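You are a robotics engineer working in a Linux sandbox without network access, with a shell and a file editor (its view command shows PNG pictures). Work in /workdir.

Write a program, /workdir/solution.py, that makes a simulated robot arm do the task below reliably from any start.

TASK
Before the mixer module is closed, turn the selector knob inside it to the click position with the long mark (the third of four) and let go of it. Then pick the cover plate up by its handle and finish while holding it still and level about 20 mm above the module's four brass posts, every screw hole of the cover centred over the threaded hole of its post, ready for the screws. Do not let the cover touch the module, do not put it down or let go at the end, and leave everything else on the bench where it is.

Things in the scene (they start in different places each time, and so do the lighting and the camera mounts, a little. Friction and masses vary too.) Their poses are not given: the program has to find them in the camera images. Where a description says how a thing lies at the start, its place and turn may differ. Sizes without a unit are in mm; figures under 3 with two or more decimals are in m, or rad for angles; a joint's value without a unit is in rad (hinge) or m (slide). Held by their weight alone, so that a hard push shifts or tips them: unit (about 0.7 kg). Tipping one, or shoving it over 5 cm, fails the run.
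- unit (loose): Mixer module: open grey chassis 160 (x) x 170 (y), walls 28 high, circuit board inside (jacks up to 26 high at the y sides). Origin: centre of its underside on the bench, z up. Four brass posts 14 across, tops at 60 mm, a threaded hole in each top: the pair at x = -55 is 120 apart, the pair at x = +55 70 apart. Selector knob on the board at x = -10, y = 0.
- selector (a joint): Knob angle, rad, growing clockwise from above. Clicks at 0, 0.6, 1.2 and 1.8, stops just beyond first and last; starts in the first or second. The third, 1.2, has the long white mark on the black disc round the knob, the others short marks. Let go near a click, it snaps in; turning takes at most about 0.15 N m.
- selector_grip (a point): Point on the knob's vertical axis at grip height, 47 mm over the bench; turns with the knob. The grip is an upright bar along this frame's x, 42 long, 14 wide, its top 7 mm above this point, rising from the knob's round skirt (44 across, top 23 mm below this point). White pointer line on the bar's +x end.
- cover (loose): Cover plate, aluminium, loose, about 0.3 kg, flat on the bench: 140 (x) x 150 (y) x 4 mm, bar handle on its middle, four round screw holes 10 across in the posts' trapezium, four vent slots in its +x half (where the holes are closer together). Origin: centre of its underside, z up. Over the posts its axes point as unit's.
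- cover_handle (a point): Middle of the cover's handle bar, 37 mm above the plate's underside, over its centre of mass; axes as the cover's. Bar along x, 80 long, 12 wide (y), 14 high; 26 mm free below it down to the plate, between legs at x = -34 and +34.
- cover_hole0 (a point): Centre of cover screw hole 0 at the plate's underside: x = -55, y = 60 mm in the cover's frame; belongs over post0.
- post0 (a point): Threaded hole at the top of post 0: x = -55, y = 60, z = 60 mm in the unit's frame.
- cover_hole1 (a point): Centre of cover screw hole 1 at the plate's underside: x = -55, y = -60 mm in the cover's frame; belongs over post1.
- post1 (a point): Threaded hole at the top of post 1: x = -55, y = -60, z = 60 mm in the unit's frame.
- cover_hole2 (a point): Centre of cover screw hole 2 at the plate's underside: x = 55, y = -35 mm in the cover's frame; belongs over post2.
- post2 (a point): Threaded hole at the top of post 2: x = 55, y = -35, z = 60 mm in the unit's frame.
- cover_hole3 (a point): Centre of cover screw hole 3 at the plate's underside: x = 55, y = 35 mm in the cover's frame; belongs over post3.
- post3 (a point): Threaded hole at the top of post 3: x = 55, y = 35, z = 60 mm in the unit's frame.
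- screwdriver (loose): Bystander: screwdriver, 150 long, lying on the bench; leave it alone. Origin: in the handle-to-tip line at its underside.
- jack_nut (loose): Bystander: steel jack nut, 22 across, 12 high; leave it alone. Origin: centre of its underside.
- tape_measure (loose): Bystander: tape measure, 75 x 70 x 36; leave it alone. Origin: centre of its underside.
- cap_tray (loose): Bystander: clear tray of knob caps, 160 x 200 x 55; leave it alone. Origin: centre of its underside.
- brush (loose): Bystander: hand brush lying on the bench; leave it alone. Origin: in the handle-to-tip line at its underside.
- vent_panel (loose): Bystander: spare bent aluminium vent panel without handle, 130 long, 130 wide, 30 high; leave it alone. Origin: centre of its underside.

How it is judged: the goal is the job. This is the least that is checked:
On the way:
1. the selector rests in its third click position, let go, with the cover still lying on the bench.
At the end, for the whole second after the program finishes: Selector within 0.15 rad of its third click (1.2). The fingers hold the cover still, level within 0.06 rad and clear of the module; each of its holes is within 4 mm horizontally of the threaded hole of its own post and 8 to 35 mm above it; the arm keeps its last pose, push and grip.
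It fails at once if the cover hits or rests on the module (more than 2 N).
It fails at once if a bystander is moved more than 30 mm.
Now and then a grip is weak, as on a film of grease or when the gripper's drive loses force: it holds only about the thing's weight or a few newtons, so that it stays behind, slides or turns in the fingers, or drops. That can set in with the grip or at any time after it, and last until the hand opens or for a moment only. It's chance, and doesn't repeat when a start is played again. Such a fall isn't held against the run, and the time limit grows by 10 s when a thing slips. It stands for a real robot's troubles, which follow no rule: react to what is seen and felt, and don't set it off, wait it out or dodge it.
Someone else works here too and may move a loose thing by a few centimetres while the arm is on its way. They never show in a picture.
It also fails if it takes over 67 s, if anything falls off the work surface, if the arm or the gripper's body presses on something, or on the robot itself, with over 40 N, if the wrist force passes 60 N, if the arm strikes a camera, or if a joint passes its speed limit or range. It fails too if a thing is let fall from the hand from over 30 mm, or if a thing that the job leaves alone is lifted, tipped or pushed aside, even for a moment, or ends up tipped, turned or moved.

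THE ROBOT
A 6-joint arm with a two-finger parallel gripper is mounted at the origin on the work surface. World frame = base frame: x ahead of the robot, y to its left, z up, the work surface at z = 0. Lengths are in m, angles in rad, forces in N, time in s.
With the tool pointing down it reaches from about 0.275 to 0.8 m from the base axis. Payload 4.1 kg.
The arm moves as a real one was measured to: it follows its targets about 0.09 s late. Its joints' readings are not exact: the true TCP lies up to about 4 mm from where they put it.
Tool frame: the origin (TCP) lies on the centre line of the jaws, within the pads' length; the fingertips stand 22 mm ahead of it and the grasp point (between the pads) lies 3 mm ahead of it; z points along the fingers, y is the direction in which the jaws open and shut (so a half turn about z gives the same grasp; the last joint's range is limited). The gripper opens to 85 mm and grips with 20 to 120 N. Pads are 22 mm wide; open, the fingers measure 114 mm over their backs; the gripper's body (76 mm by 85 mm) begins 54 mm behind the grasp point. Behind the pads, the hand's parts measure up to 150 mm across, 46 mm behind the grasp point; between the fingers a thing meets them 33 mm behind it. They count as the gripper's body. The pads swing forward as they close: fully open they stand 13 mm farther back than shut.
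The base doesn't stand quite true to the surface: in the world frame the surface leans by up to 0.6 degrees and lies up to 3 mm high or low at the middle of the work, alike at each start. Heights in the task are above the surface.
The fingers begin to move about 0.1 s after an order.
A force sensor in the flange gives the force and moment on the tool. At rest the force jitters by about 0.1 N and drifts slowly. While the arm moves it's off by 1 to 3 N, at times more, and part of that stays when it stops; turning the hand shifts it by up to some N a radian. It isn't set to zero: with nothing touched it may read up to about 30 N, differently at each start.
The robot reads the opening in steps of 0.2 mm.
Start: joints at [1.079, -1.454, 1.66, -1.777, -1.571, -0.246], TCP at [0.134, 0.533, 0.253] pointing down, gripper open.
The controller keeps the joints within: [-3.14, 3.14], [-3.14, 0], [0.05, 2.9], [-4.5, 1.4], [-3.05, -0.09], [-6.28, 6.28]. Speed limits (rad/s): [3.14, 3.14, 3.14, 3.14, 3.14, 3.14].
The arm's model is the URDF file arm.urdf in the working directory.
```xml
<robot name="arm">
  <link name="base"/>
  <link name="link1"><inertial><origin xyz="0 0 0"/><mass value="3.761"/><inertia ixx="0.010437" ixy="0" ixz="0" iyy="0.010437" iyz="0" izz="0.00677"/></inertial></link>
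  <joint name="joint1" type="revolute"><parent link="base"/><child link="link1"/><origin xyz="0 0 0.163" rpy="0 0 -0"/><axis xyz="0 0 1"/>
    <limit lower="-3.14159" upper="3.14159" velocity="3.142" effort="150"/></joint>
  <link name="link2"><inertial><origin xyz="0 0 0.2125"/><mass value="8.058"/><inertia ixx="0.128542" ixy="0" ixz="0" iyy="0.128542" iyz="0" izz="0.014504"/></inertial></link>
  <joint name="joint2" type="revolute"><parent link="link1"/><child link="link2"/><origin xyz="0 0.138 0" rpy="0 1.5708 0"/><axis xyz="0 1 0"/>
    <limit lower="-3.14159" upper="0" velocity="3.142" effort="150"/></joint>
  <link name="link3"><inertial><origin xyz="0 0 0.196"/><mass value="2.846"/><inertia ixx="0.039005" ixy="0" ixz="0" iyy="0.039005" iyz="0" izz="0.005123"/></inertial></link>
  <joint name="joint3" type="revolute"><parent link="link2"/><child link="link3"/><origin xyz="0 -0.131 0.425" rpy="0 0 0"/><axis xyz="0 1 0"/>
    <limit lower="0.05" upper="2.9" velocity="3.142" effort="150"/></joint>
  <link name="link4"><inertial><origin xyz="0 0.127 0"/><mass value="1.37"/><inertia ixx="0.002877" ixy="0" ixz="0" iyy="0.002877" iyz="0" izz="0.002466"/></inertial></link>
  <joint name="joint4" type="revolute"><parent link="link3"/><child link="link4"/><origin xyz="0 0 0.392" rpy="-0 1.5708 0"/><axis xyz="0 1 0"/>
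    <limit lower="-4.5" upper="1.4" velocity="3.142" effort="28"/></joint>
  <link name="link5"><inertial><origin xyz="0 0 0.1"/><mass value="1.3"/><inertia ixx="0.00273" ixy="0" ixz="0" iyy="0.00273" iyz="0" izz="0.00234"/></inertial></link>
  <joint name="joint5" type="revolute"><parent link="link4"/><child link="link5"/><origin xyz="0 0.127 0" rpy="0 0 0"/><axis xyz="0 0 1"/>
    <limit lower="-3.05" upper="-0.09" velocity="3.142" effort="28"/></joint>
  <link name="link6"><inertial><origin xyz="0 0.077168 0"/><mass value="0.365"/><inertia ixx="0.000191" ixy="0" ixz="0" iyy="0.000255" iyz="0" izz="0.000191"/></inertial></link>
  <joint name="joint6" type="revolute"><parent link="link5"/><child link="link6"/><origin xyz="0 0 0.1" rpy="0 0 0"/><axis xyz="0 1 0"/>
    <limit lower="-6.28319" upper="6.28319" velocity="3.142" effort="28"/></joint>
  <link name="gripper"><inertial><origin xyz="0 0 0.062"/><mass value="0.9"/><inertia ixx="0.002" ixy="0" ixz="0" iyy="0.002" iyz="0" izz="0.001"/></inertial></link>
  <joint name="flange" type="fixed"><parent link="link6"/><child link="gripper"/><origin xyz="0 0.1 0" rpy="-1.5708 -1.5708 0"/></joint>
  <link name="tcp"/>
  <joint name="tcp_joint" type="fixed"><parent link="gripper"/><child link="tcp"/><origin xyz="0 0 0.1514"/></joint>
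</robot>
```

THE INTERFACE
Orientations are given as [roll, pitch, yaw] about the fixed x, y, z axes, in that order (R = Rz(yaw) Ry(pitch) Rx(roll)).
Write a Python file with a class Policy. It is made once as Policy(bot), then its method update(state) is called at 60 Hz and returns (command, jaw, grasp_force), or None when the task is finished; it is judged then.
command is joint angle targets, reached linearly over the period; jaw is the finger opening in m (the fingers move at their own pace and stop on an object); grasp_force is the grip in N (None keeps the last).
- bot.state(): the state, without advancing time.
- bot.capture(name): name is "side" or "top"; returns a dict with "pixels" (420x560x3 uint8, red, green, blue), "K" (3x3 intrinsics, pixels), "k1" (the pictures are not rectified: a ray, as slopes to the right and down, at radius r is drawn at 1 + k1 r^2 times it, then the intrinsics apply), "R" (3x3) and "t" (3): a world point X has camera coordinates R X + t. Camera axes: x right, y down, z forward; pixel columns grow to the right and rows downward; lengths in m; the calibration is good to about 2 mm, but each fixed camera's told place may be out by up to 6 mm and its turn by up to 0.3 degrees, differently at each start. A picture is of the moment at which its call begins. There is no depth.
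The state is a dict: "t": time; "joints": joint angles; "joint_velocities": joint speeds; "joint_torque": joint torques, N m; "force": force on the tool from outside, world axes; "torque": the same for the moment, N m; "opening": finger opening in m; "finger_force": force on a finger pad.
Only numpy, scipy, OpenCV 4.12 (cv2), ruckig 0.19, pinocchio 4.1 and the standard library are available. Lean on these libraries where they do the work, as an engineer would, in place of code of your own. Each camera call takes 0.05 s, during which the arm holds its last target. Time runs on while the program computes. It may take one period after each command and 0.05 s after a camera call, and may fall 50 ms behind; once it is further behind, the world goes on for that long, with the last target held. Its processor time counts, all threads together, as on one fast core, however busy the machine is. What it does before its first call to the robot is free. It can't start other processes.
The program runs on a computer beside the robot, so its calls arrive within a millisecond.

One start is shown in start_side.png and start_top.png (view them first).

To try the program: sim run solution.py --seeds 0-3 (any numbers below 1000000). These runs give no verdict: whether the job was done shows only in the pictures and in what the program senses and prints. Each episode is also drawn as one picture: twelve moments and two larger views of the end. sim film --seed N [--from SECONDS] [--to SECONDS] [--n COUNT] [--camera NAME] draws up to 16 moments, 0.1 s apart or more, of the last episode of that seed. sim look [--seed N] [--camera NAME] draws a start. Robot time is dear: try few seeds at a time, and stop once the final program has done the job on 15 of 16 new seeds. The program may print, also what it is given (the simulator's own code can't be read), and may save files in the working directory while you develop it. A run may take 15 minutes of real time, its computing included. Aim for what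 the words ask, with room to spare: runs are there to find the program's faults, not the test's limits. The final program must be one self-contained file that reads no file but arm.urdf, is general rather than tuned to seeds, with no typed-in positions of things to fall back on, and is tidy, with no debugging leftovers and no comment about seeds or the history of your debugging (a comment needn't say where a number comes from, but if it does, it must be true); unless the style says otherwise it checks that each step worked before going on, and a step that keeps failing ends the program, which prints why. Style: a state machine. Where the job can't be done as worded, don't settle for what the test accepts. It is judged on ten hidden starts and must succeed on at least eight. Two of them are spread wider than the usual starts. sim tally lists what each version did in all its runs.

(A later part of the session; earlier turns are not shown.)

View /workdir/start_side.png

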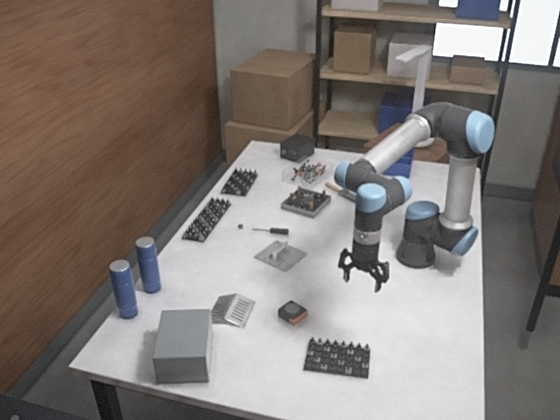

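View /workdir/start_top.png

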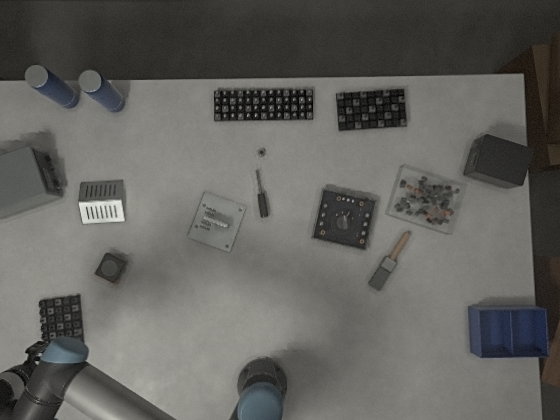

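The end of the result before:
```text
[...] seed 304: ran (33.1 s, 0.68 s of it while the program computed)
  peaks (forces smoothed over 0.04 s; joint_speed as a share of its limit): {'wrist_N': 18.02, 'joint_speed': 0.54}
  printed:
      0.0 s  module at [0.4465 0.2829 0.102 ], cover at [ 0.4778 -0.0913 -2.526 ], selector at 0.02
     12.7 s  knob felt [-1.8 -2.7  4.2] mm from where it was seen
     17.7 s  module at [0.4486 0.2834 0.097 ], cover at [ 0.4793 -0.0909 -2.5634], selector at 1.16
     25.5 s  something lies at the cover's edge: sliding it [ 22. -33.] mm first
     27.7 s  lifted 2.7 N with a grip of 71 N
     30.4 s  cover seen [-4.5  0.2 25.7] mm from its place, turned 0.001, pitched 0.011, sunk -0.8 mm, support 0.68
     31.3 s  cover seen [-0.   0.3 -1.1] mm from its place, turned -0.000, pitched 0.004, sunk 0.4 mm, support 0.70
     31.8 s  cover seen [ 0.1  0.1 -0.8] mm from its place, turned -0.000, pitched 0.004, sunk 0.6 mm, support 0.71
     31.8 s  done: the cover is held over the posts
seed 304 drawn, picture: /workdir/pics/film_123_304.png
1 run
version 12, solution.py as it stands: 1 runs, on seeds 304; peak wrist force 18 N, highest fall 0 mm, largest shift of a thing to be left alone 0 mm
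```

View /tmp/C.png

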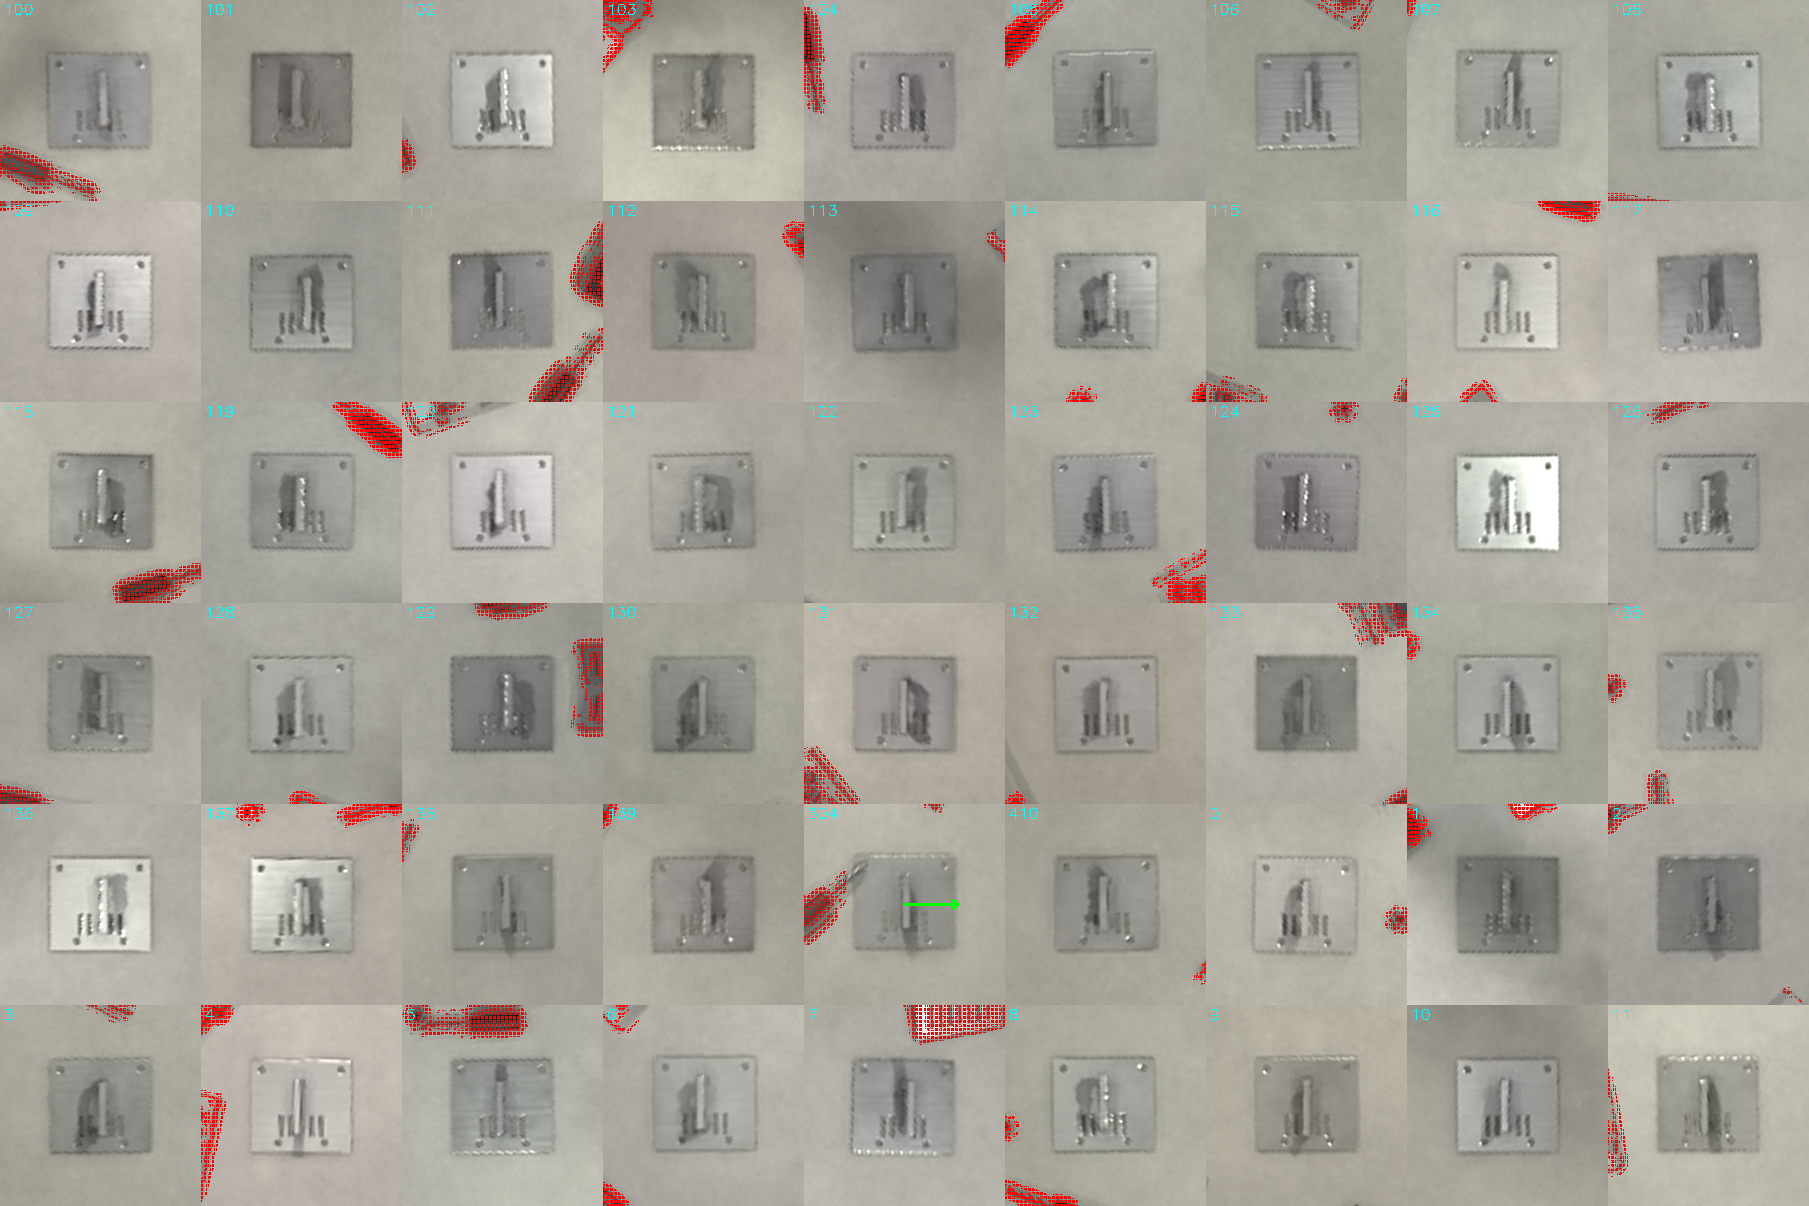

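```bash
cd /workdir; sim run solution.py --seeds 600-607 > /tmp/a.txt; sim run solution.py --seeds 608-615 >> /tmp/a.txt; grep -v drawn /tmp/a.txt | awk '/cover seen/{last=$0;next} /done|giving/{print last} /module at/{print "      ", $(NF-2),$(NF-1),$NF; next} /knob felt|printed/{next} {print}'; sim tally solution.py | tail -1; sed -n '/^class Policy/,/def update/p' solution.py
```

```text
seed 600: ran (31.97 s, 1.01 s of it while the program computed)
  peaks (forces smoothed over 0.04 s; joint_speed as a share of its limit): {'wrist_N': 17.26, 'joint_speed': 0.55}
       selector at 0.58
       selector at 1.20
     27.0 s  lifted 2.5 N with a grip of 70 N
     30.7 s  cover seen [-1.1  0.9  0.3] mm from its place, turned 0.000, pitched -0.002, sunk 3.5 mm, support 0.82
     30.7 s  done: the cover is held over the posts
seed 601: ran (32.62 s, 1.11 s of it while the program computed)
  peaks (forces smoothed over 0.04 s; joint_speed as a share of its limit): {'wrist_N': 17.07, 'joint_speed': 0.54}
       selector at 0.58
       selector at 1.20
     27.2 s  lifted 2.8 N with a grip of 70 N
     31.3 s  cover seen [ 0.5 -0.4  0.3] mm from its place, turned -0.000, pitched 0.011, sunk 1.0 mm, support 0.72
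     31.3 s  done: the cover is held over the posts
seed 602: ran (34.14 s, 1.19 s of it while the program computed)
  peaks (forces smoothed over 0.04 s; joint_speed as a share of its limit): {'wrist_N': 20.2, 'joint_speed': 0.62}
       selector at -0.04
       selector at 1.18
     26.2 s  something lies at the cover's edge: sliding it [-24. -32.] mm first
     28.8 s  lifted 3.7 N with a grip of 70 N
     32.8 s  cover seen [ 0.1 -0.5  0.2] mm from its place, turned 0.001, pitched -0.009, sunk 1.9 mm, support 0.70
     32.8 s  done: the cover is held over the posts
seed 603: ran (33.59 s, 1.23 s of it while the program computed)
  peaks (forces smoothed over 0.04 s; joint_speed as a share of its limit): {'wrist_N': 17.17, 'joint_speed': 0.62}
       selector at 0.58
       selector at 1.20
     26.5 s  something lies at the cover's edge: sliding it [17. 36.] mm first
     28.6 s  lifted 3.0 N with a grip of 71 N
     32.3 s  cover seen [-0.3 -0.2 -0.3] mm from its place, turned -0.000, pitched -0.015, sunk 1.9 mm, support 0.79
     32.3 s  done: the cover is held over the posts
seed 604: ran (35.84 s, 1.18 s of it while the program computed)
  peaks (forces smoothed over 0.04 s; joint_speed as a share of its limit): {'wrist_N': 16.88, 'joint_speed': 0.54}; upsets: ['unit was moved 19 mm at 2.2 s']
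       selector at 0.58
      3.7 s  the knob was not where it had been seen
       selector at 0.62
       selector at 1.16
     30.1 s  lifted 2.5 N with a grip of 70 N
     34.5 s  cover seen [ 1.1 -0.4 -0.4] mm from its place, turned 0.000, pitched 0.021, sunk 0.9 mm, support 0.62
     34.5 s  done: the cover is held over the posts
seed 605: ran (32.92 s, 1.42 s of it while the program computed)
  peaks (forces smoothed over 0.04 s; joint_speed as a share of its limit): {'wrist_N': 20.04, 'joint_speed': 0.54}
       selector at 0.00
       selector at 1.22
     27.1 s  lifted 3.1 N with a grip of 70 N
     31.6 s  cover seen [0.  1.4 1.1] mm from its place, turned -0.001, pitched 0.000, sunk 0.9 mm, support 0.77
     31.6 s  done: the cover is held over the posts
seed 606: ran (39.73 s, 1.52 s of it while the program computed)
  peaks (forces smoothed over 0.04 s; joint_speed as a share of its limit): {'wrist_N': 17.03, 'joint_speed': 0.55}; upsets: ['unit was moved 31 mm at 2.4 s']
       selector at -0.02
      4.1 s  the knob was not where it had been seen
       selector at -0.02
       selector at 1.18
     31.3 s  something lies at the cover's edge: sliding it [-3. 40.] mm first
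     33.9 s  lifted 3.5 N with a grip of 69 N
     38.4 s  cover seen [ 0.2 -0.2 -0.6] mm from its place, turned 0.001, pitched 0.009, sunk 1.1 mm, support 0.77
     38.4 s  done: the cover is held over the posts
seed 607: ran (37.76 s, 1.66 s of it while the program computed)
  peaks (forces smoothed over 0.04 s; joint_speed as a share of its limit): {'wrist_N': 17.33, 'joint_speed': 0.55}; upsets: ['unit was moved 21 mm at 1.9 s']
       selector at -0.02
      3.6 s  the knob was not where it had been seen
       selector at 0.00
       selector at 1.16
     31.5 s  lifted 2.8 N with a grip of 70 N
     36.5 s  cover seen [ 0.3  0.  -0.2] mm from its place, turned -0.000, pitched -0.004, sunk 2.0 mm, support 0.68
     36.5 s  done: the cover is held over the posts
8 run
seed 608: ran (36.54 s, 1.61 s of it while the program computed)
  peaks (forces smoothed over 0.04 s; joint_speed as a share of its limit): {'wrist_N': 19.1, 'joint_speed': 0.54}; upsets: ['unit was moved 16 mm at 2.3 s']
       selector at 0.06
      3.9 s  the knob was not where it had been seen
       selector at 0.04
       selector at 1.20
     31.3 s  lifted 2.8 N with a grip of 70 N
     35.2 s  cover seen [-0.6 -0.   0.6] mm from its place, turned 0.002, pitched 0.000, sunk 0.1 mm, support 0.72
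     35.2 s  done: the cover is held over the posts
seed 609: ran (35.99 s, 1.51 s of it while the program computed)
  peaks (forces smoothed over 0.04 s; joint_speed as a share of its limit): {'wrist_N': 17.96, 'joint_speed': 0.54}; upsets: ['unit was moved 28 mm at 1.7 s']
       selector at 0.62
      3.5 s  the knob was not where it had been seen
       selector at 0.62
       selector at 1.18
     29.8 s  lifted 3.7 N with a grip of 70 N
     34.7 s  cover seen [0.1 0.6 0.5] mm from its place, turned -0.001, pitched -0.004, sunk 2.2 mm, support 0.70
     34.7 s  done: the cover is held over the posts
seed 610: ran (35.79 s, 1.23 s of it while the program computed)
  peaks (forces smoothed over 0.04 s; joint_speed as a share of its limit): {'wrist_N': 16.52, 'joint_speed': 0.54}
       selector at 0.02
       selector at 1.18
     27.3 s  lifted 0.4 N with a grip of 7 N
     27.3 s  the grip did not bear the cover firmly
     30.4 s  lifted 4.3 N with a grip of 70 N
     34.5 s  cover seen [0.  0.8 0.1] mm from its place, turned -0.000, pitched 0.011, sunk 1.0 mm, support 0.66
     34.5 s  done: the cover is held over the posts
seed 611: ran (32.87 s, 1.02 s of it while the program computed)
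  peaks (forces smoothed over 0.04 s; joint_speed as a share of its limit): {'wrist_N': 18.15, 'joint_speed': 0.54}
       selector at 0.00
       selector at 1.14
     27.4 s  lifted 2.7 N with a grip of 70 N
     31.6 s  cover seen [ 0.5  0.1 -0.1] mm from its place, turned -0.000, pitched 0.004, sunk 1.9 mm, support 0.64
     31.6 s  done: the cover is held over the posts
seed 612: ran (31.77 s, 0.93 s of it while the program computed)
  peaks (forces smoothed over 0.04 s; joint_speed as a share of its limit): {'wrist_N': 19.18, 'joint_speed': 0.54}
       selector at -0.04
       selector at 1.20
     26.9 s  lifted 2.4 N with a grip of 70 N
     30.5 s  cover seen [-0.   0.5  0.3] mm from its place, turned -0.001, pitched 0.009, sunk 0.9 mm, support 0.79
     30.5 s  done: the cover is held over the posts
seed 613: ran (45.02 s, 0.9 s of it while the program computed)
  peaks (forces smoothed over 0.04 s; joint_speed as a share of its limit): {'wrist_N': 18.37, 'joint_speed': 0.54}
       selector at 0.60
       selector at 1.14
     26.7 s  lifted 2.7 N with a grip of 70 N
     31.1 s  the grip gave way over the module
     39.0 s  lifted 3.2 N with a grip of 70 N
     43.7 s  cover seen [1.5 0.7 0.5] mm from its place, turned -0.001, pitched -0.002, sunk 0.1 mm, support 0.64
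     43.7 s  done: the cover is held over the posts
seed 614: ran (31.84 s, 1.07 s of it while the program computed)
  peaks (forces smoothed over 0.04 s; joint_speed as a share of its limit): {'wrist_N': 17.87, 'joint_speed': 0.54}
       selector at 0.02
       selector at 1.16
     26.9 s  lifted 3.0 N with a grip of 70 N
     30.5 s  cover seen [ 0.3  0.6 -0.4] mm from its place, turned -0.000, pitched 0.004, sunk 1.2 mm, support 0.69
     30.5 s  done: the cover is held over the posts
seed 615: ran (37.63 s, 1.88 s of it while the program computed)
  peaks (forces smoothed over 0.04 s; joint_speed as a share of its limit): {'wrist_N': 17.46, 'joint_speed': 0.58}; upsets: ['unit was moved 25 mm at 2.2 s']
       selector at 0.62
      4.0 s  the knob was not where it had been seen
       selector at 0.64
       selector at 1.24
     30.3 s  something lies at the cover's edge: sliding it [ 4. 40.] mm first
     32.6 s  lifted 2.8 N with a grip of 70 N
     36.3 s  cover seen [0.  0.8 1.2] mm from its place, turned -0.000, pitched 0.002, sunk -2.1 mm, support 0.80
     36.3 s  done: the cover is held over the posts
8 run
version 12, solution.py as it stands: 17 runs, on seeds 304,600-615; peak wrist force 20 N, highest fall 0 mm, largest shift of a thing to be left alone 0 mm
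class Policy:
    """Each state is a generator that yields once per control period and returns the next state.

    survey -> reach_knob -> feel_knob -> turn_knob -> survey -> reach_cover -> feel_cover
    -> grip_cover (-> slide_cover) -> lift_cover -> carry -> align. With the hand empty, a failed
    step leads back to survey. A failing grip leads to put_back, and a module that is moved
    during the carry to relocate_unit.
    """

    def __init__(self, bot):
        self.arm = Arm()
        self.bot = bot
        self.sensed = bot.state()
        self.arm.start_at(self.sensed["joints"])
        self.jaw, self.grip = APPROACH_OPENING, LIGHT_GRIP
        self.weakest = 0.0  # least finger force since the cover was gripped
        self.unladen_force = None  # the wrist's reading just before that
        self.failures = Counter()
        self.reference = None  # the last clear (top, side) views
        self.unit = self.cover = None  # planar poses in the top camera's coordinates
        self.selector = None  # the pointer's heading in the module's frame
        self.cover_z = 0.0  # height of what the cover lies on
        self.offset = None  # the arm's (x, y) less the top camera's, once felt
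        self.unit_z = 0.0  # the arm's z of the module's underside, once felt
        self.slide = None  # along the bench, still to be made before the cover is lifted
        self.pick = self.home = None  # hand poses at which the cover was last and first gripped
        self.machine = self.run()

    def update(self, state):
```

```bash
cd /workdir; for s in 602 603 606 615; do p=$(sim look --seed $s --camera top | awk '{print $2}'); cp $p /tmp/l$s.png; done; python3 -c "
import cv2,numpy as np,glob
R=[]
for s in (602,603,606,615):
    f=cv2.imread(glob.glob(f'pics/film_*_{s}.png')[0]);a=cv2.resize(cv2.imread(f'/tmp/l{s}.png'),(600,450))
    R.append(cv2.resize(np.hstack([a[110:330,60:500],f[785:1005,60:500],f[790:1010,760:1020]]),None,fx=1.7,fy=1.7,interpolation=cv2.INTER_CUBIC))
cv2.imwrite('/tmp/s.png',np.vstack(R))"; grep -n "seed\|debug" solution.py; wc -l solution.py
```

View /tmp/s.png

```text
935 solution.py
```

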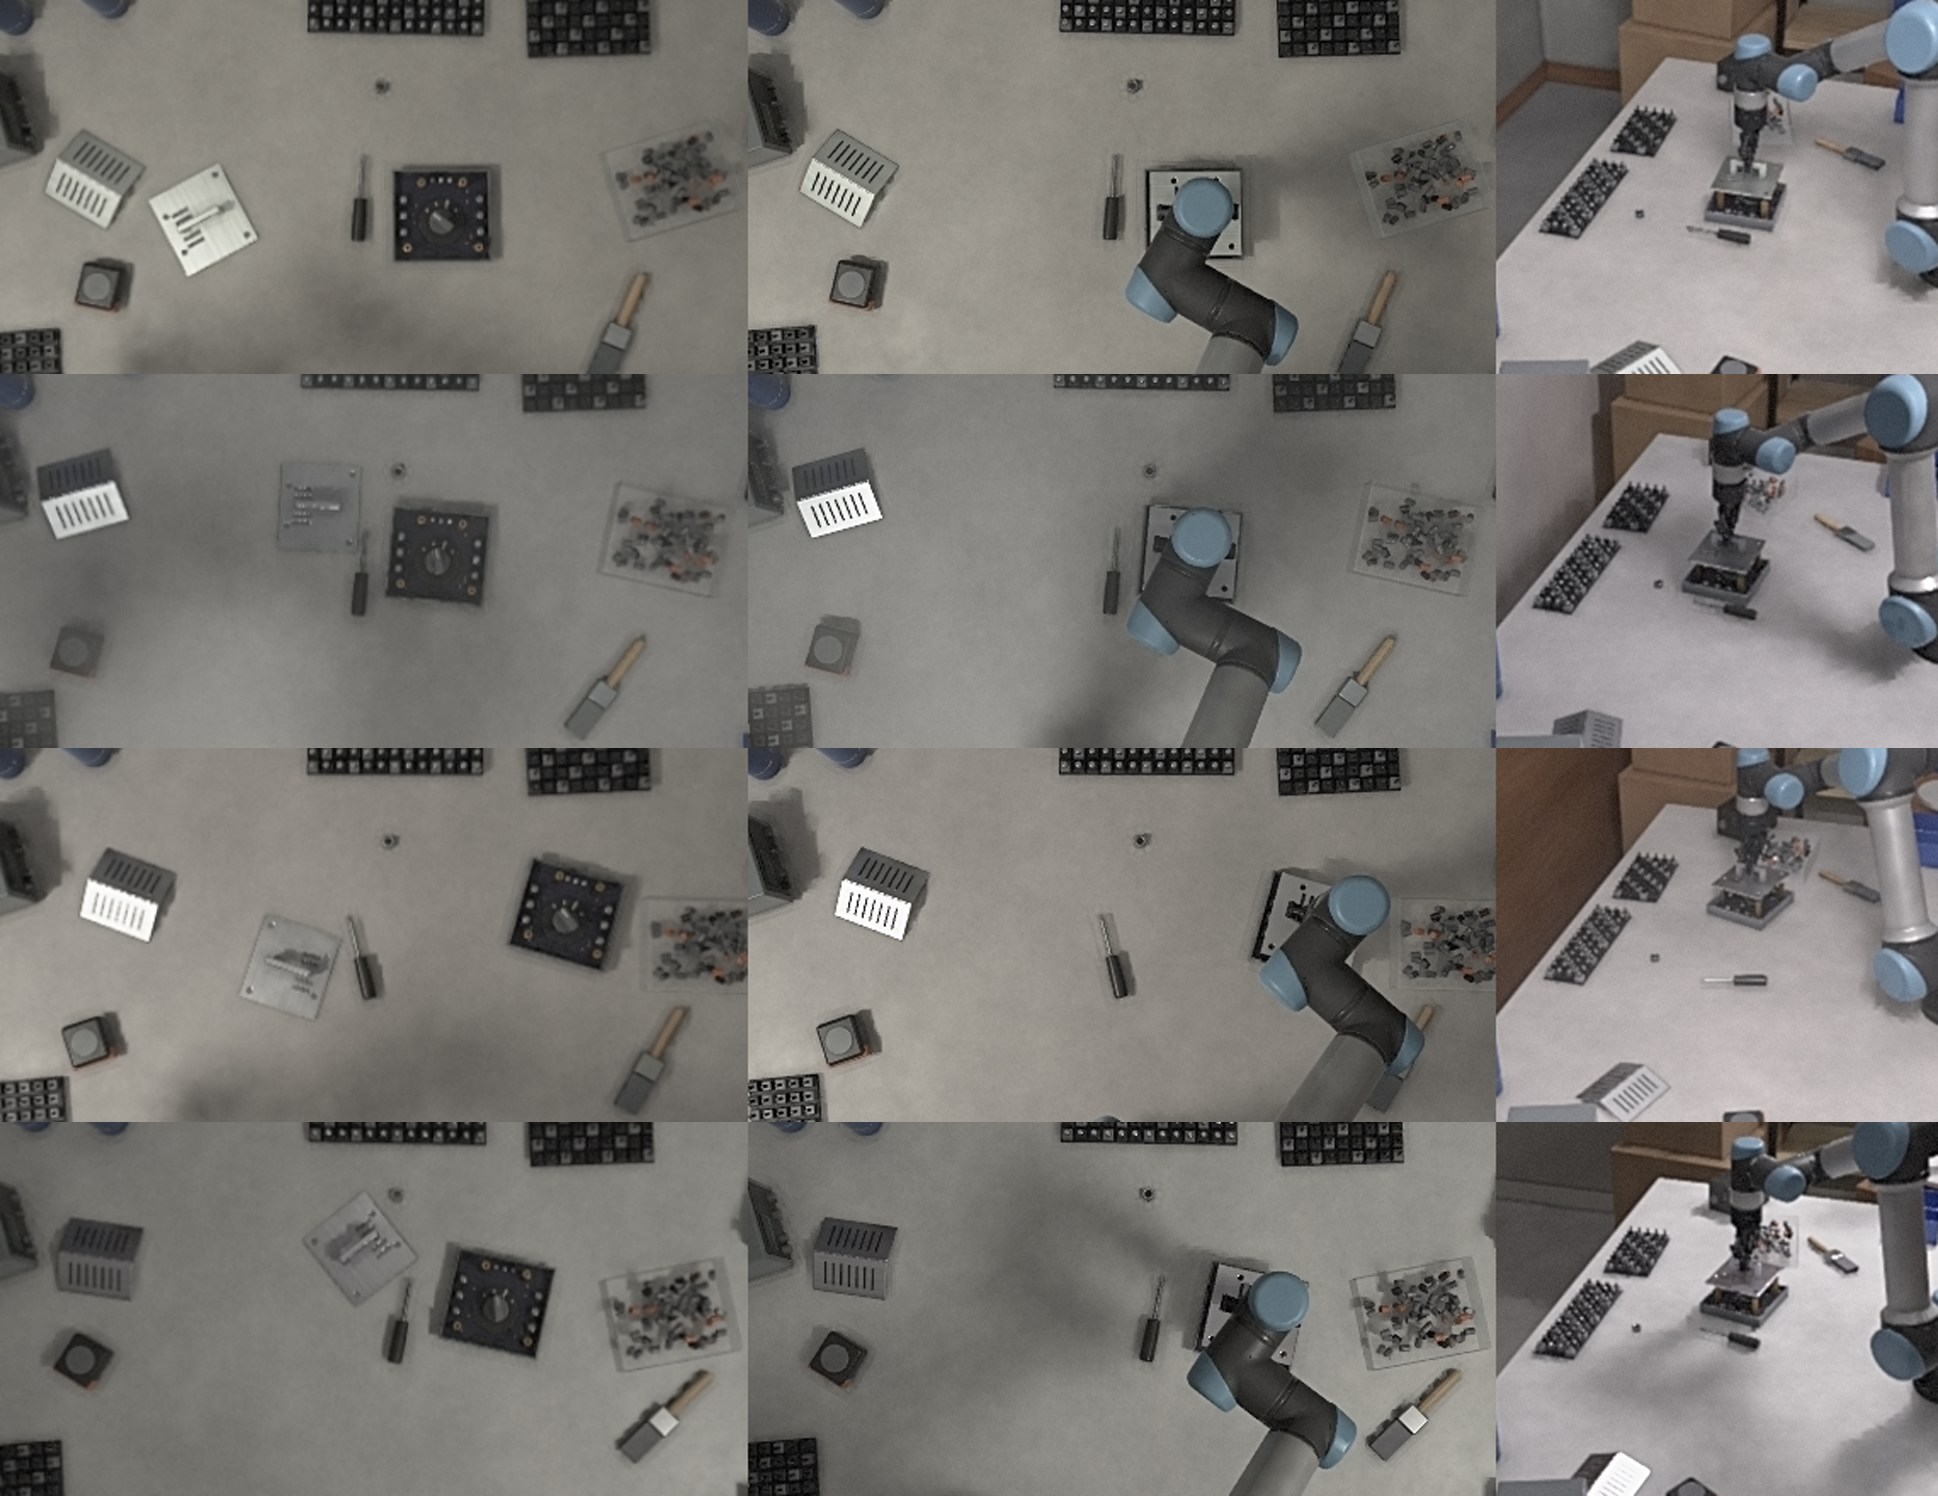

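```bash
cd /workdir; grep -o "def [a-z_0-9]*" solution.py | sort | uniq -d; grep -n "open(\|^import\|^from\|urdf" solution.py; sim tally solution.py | tail -1
```

```text
def __init__
def spheres
9:from collections import Counter
10:from functools import partial
12:import cv2
13:import numpy as np
14:import pinocchio as pin
15:import ruckig
16:from scipy import ndimage
453:        self.model = pin.buildModelFromUrdf("arm.urdf")
version 12, solution.py as it stands: 17 runs, on seeds 304,600-615; peak wrist force 20 N, highest fall 0 mm, largest shift of a thing to be left alone 0 mm
```

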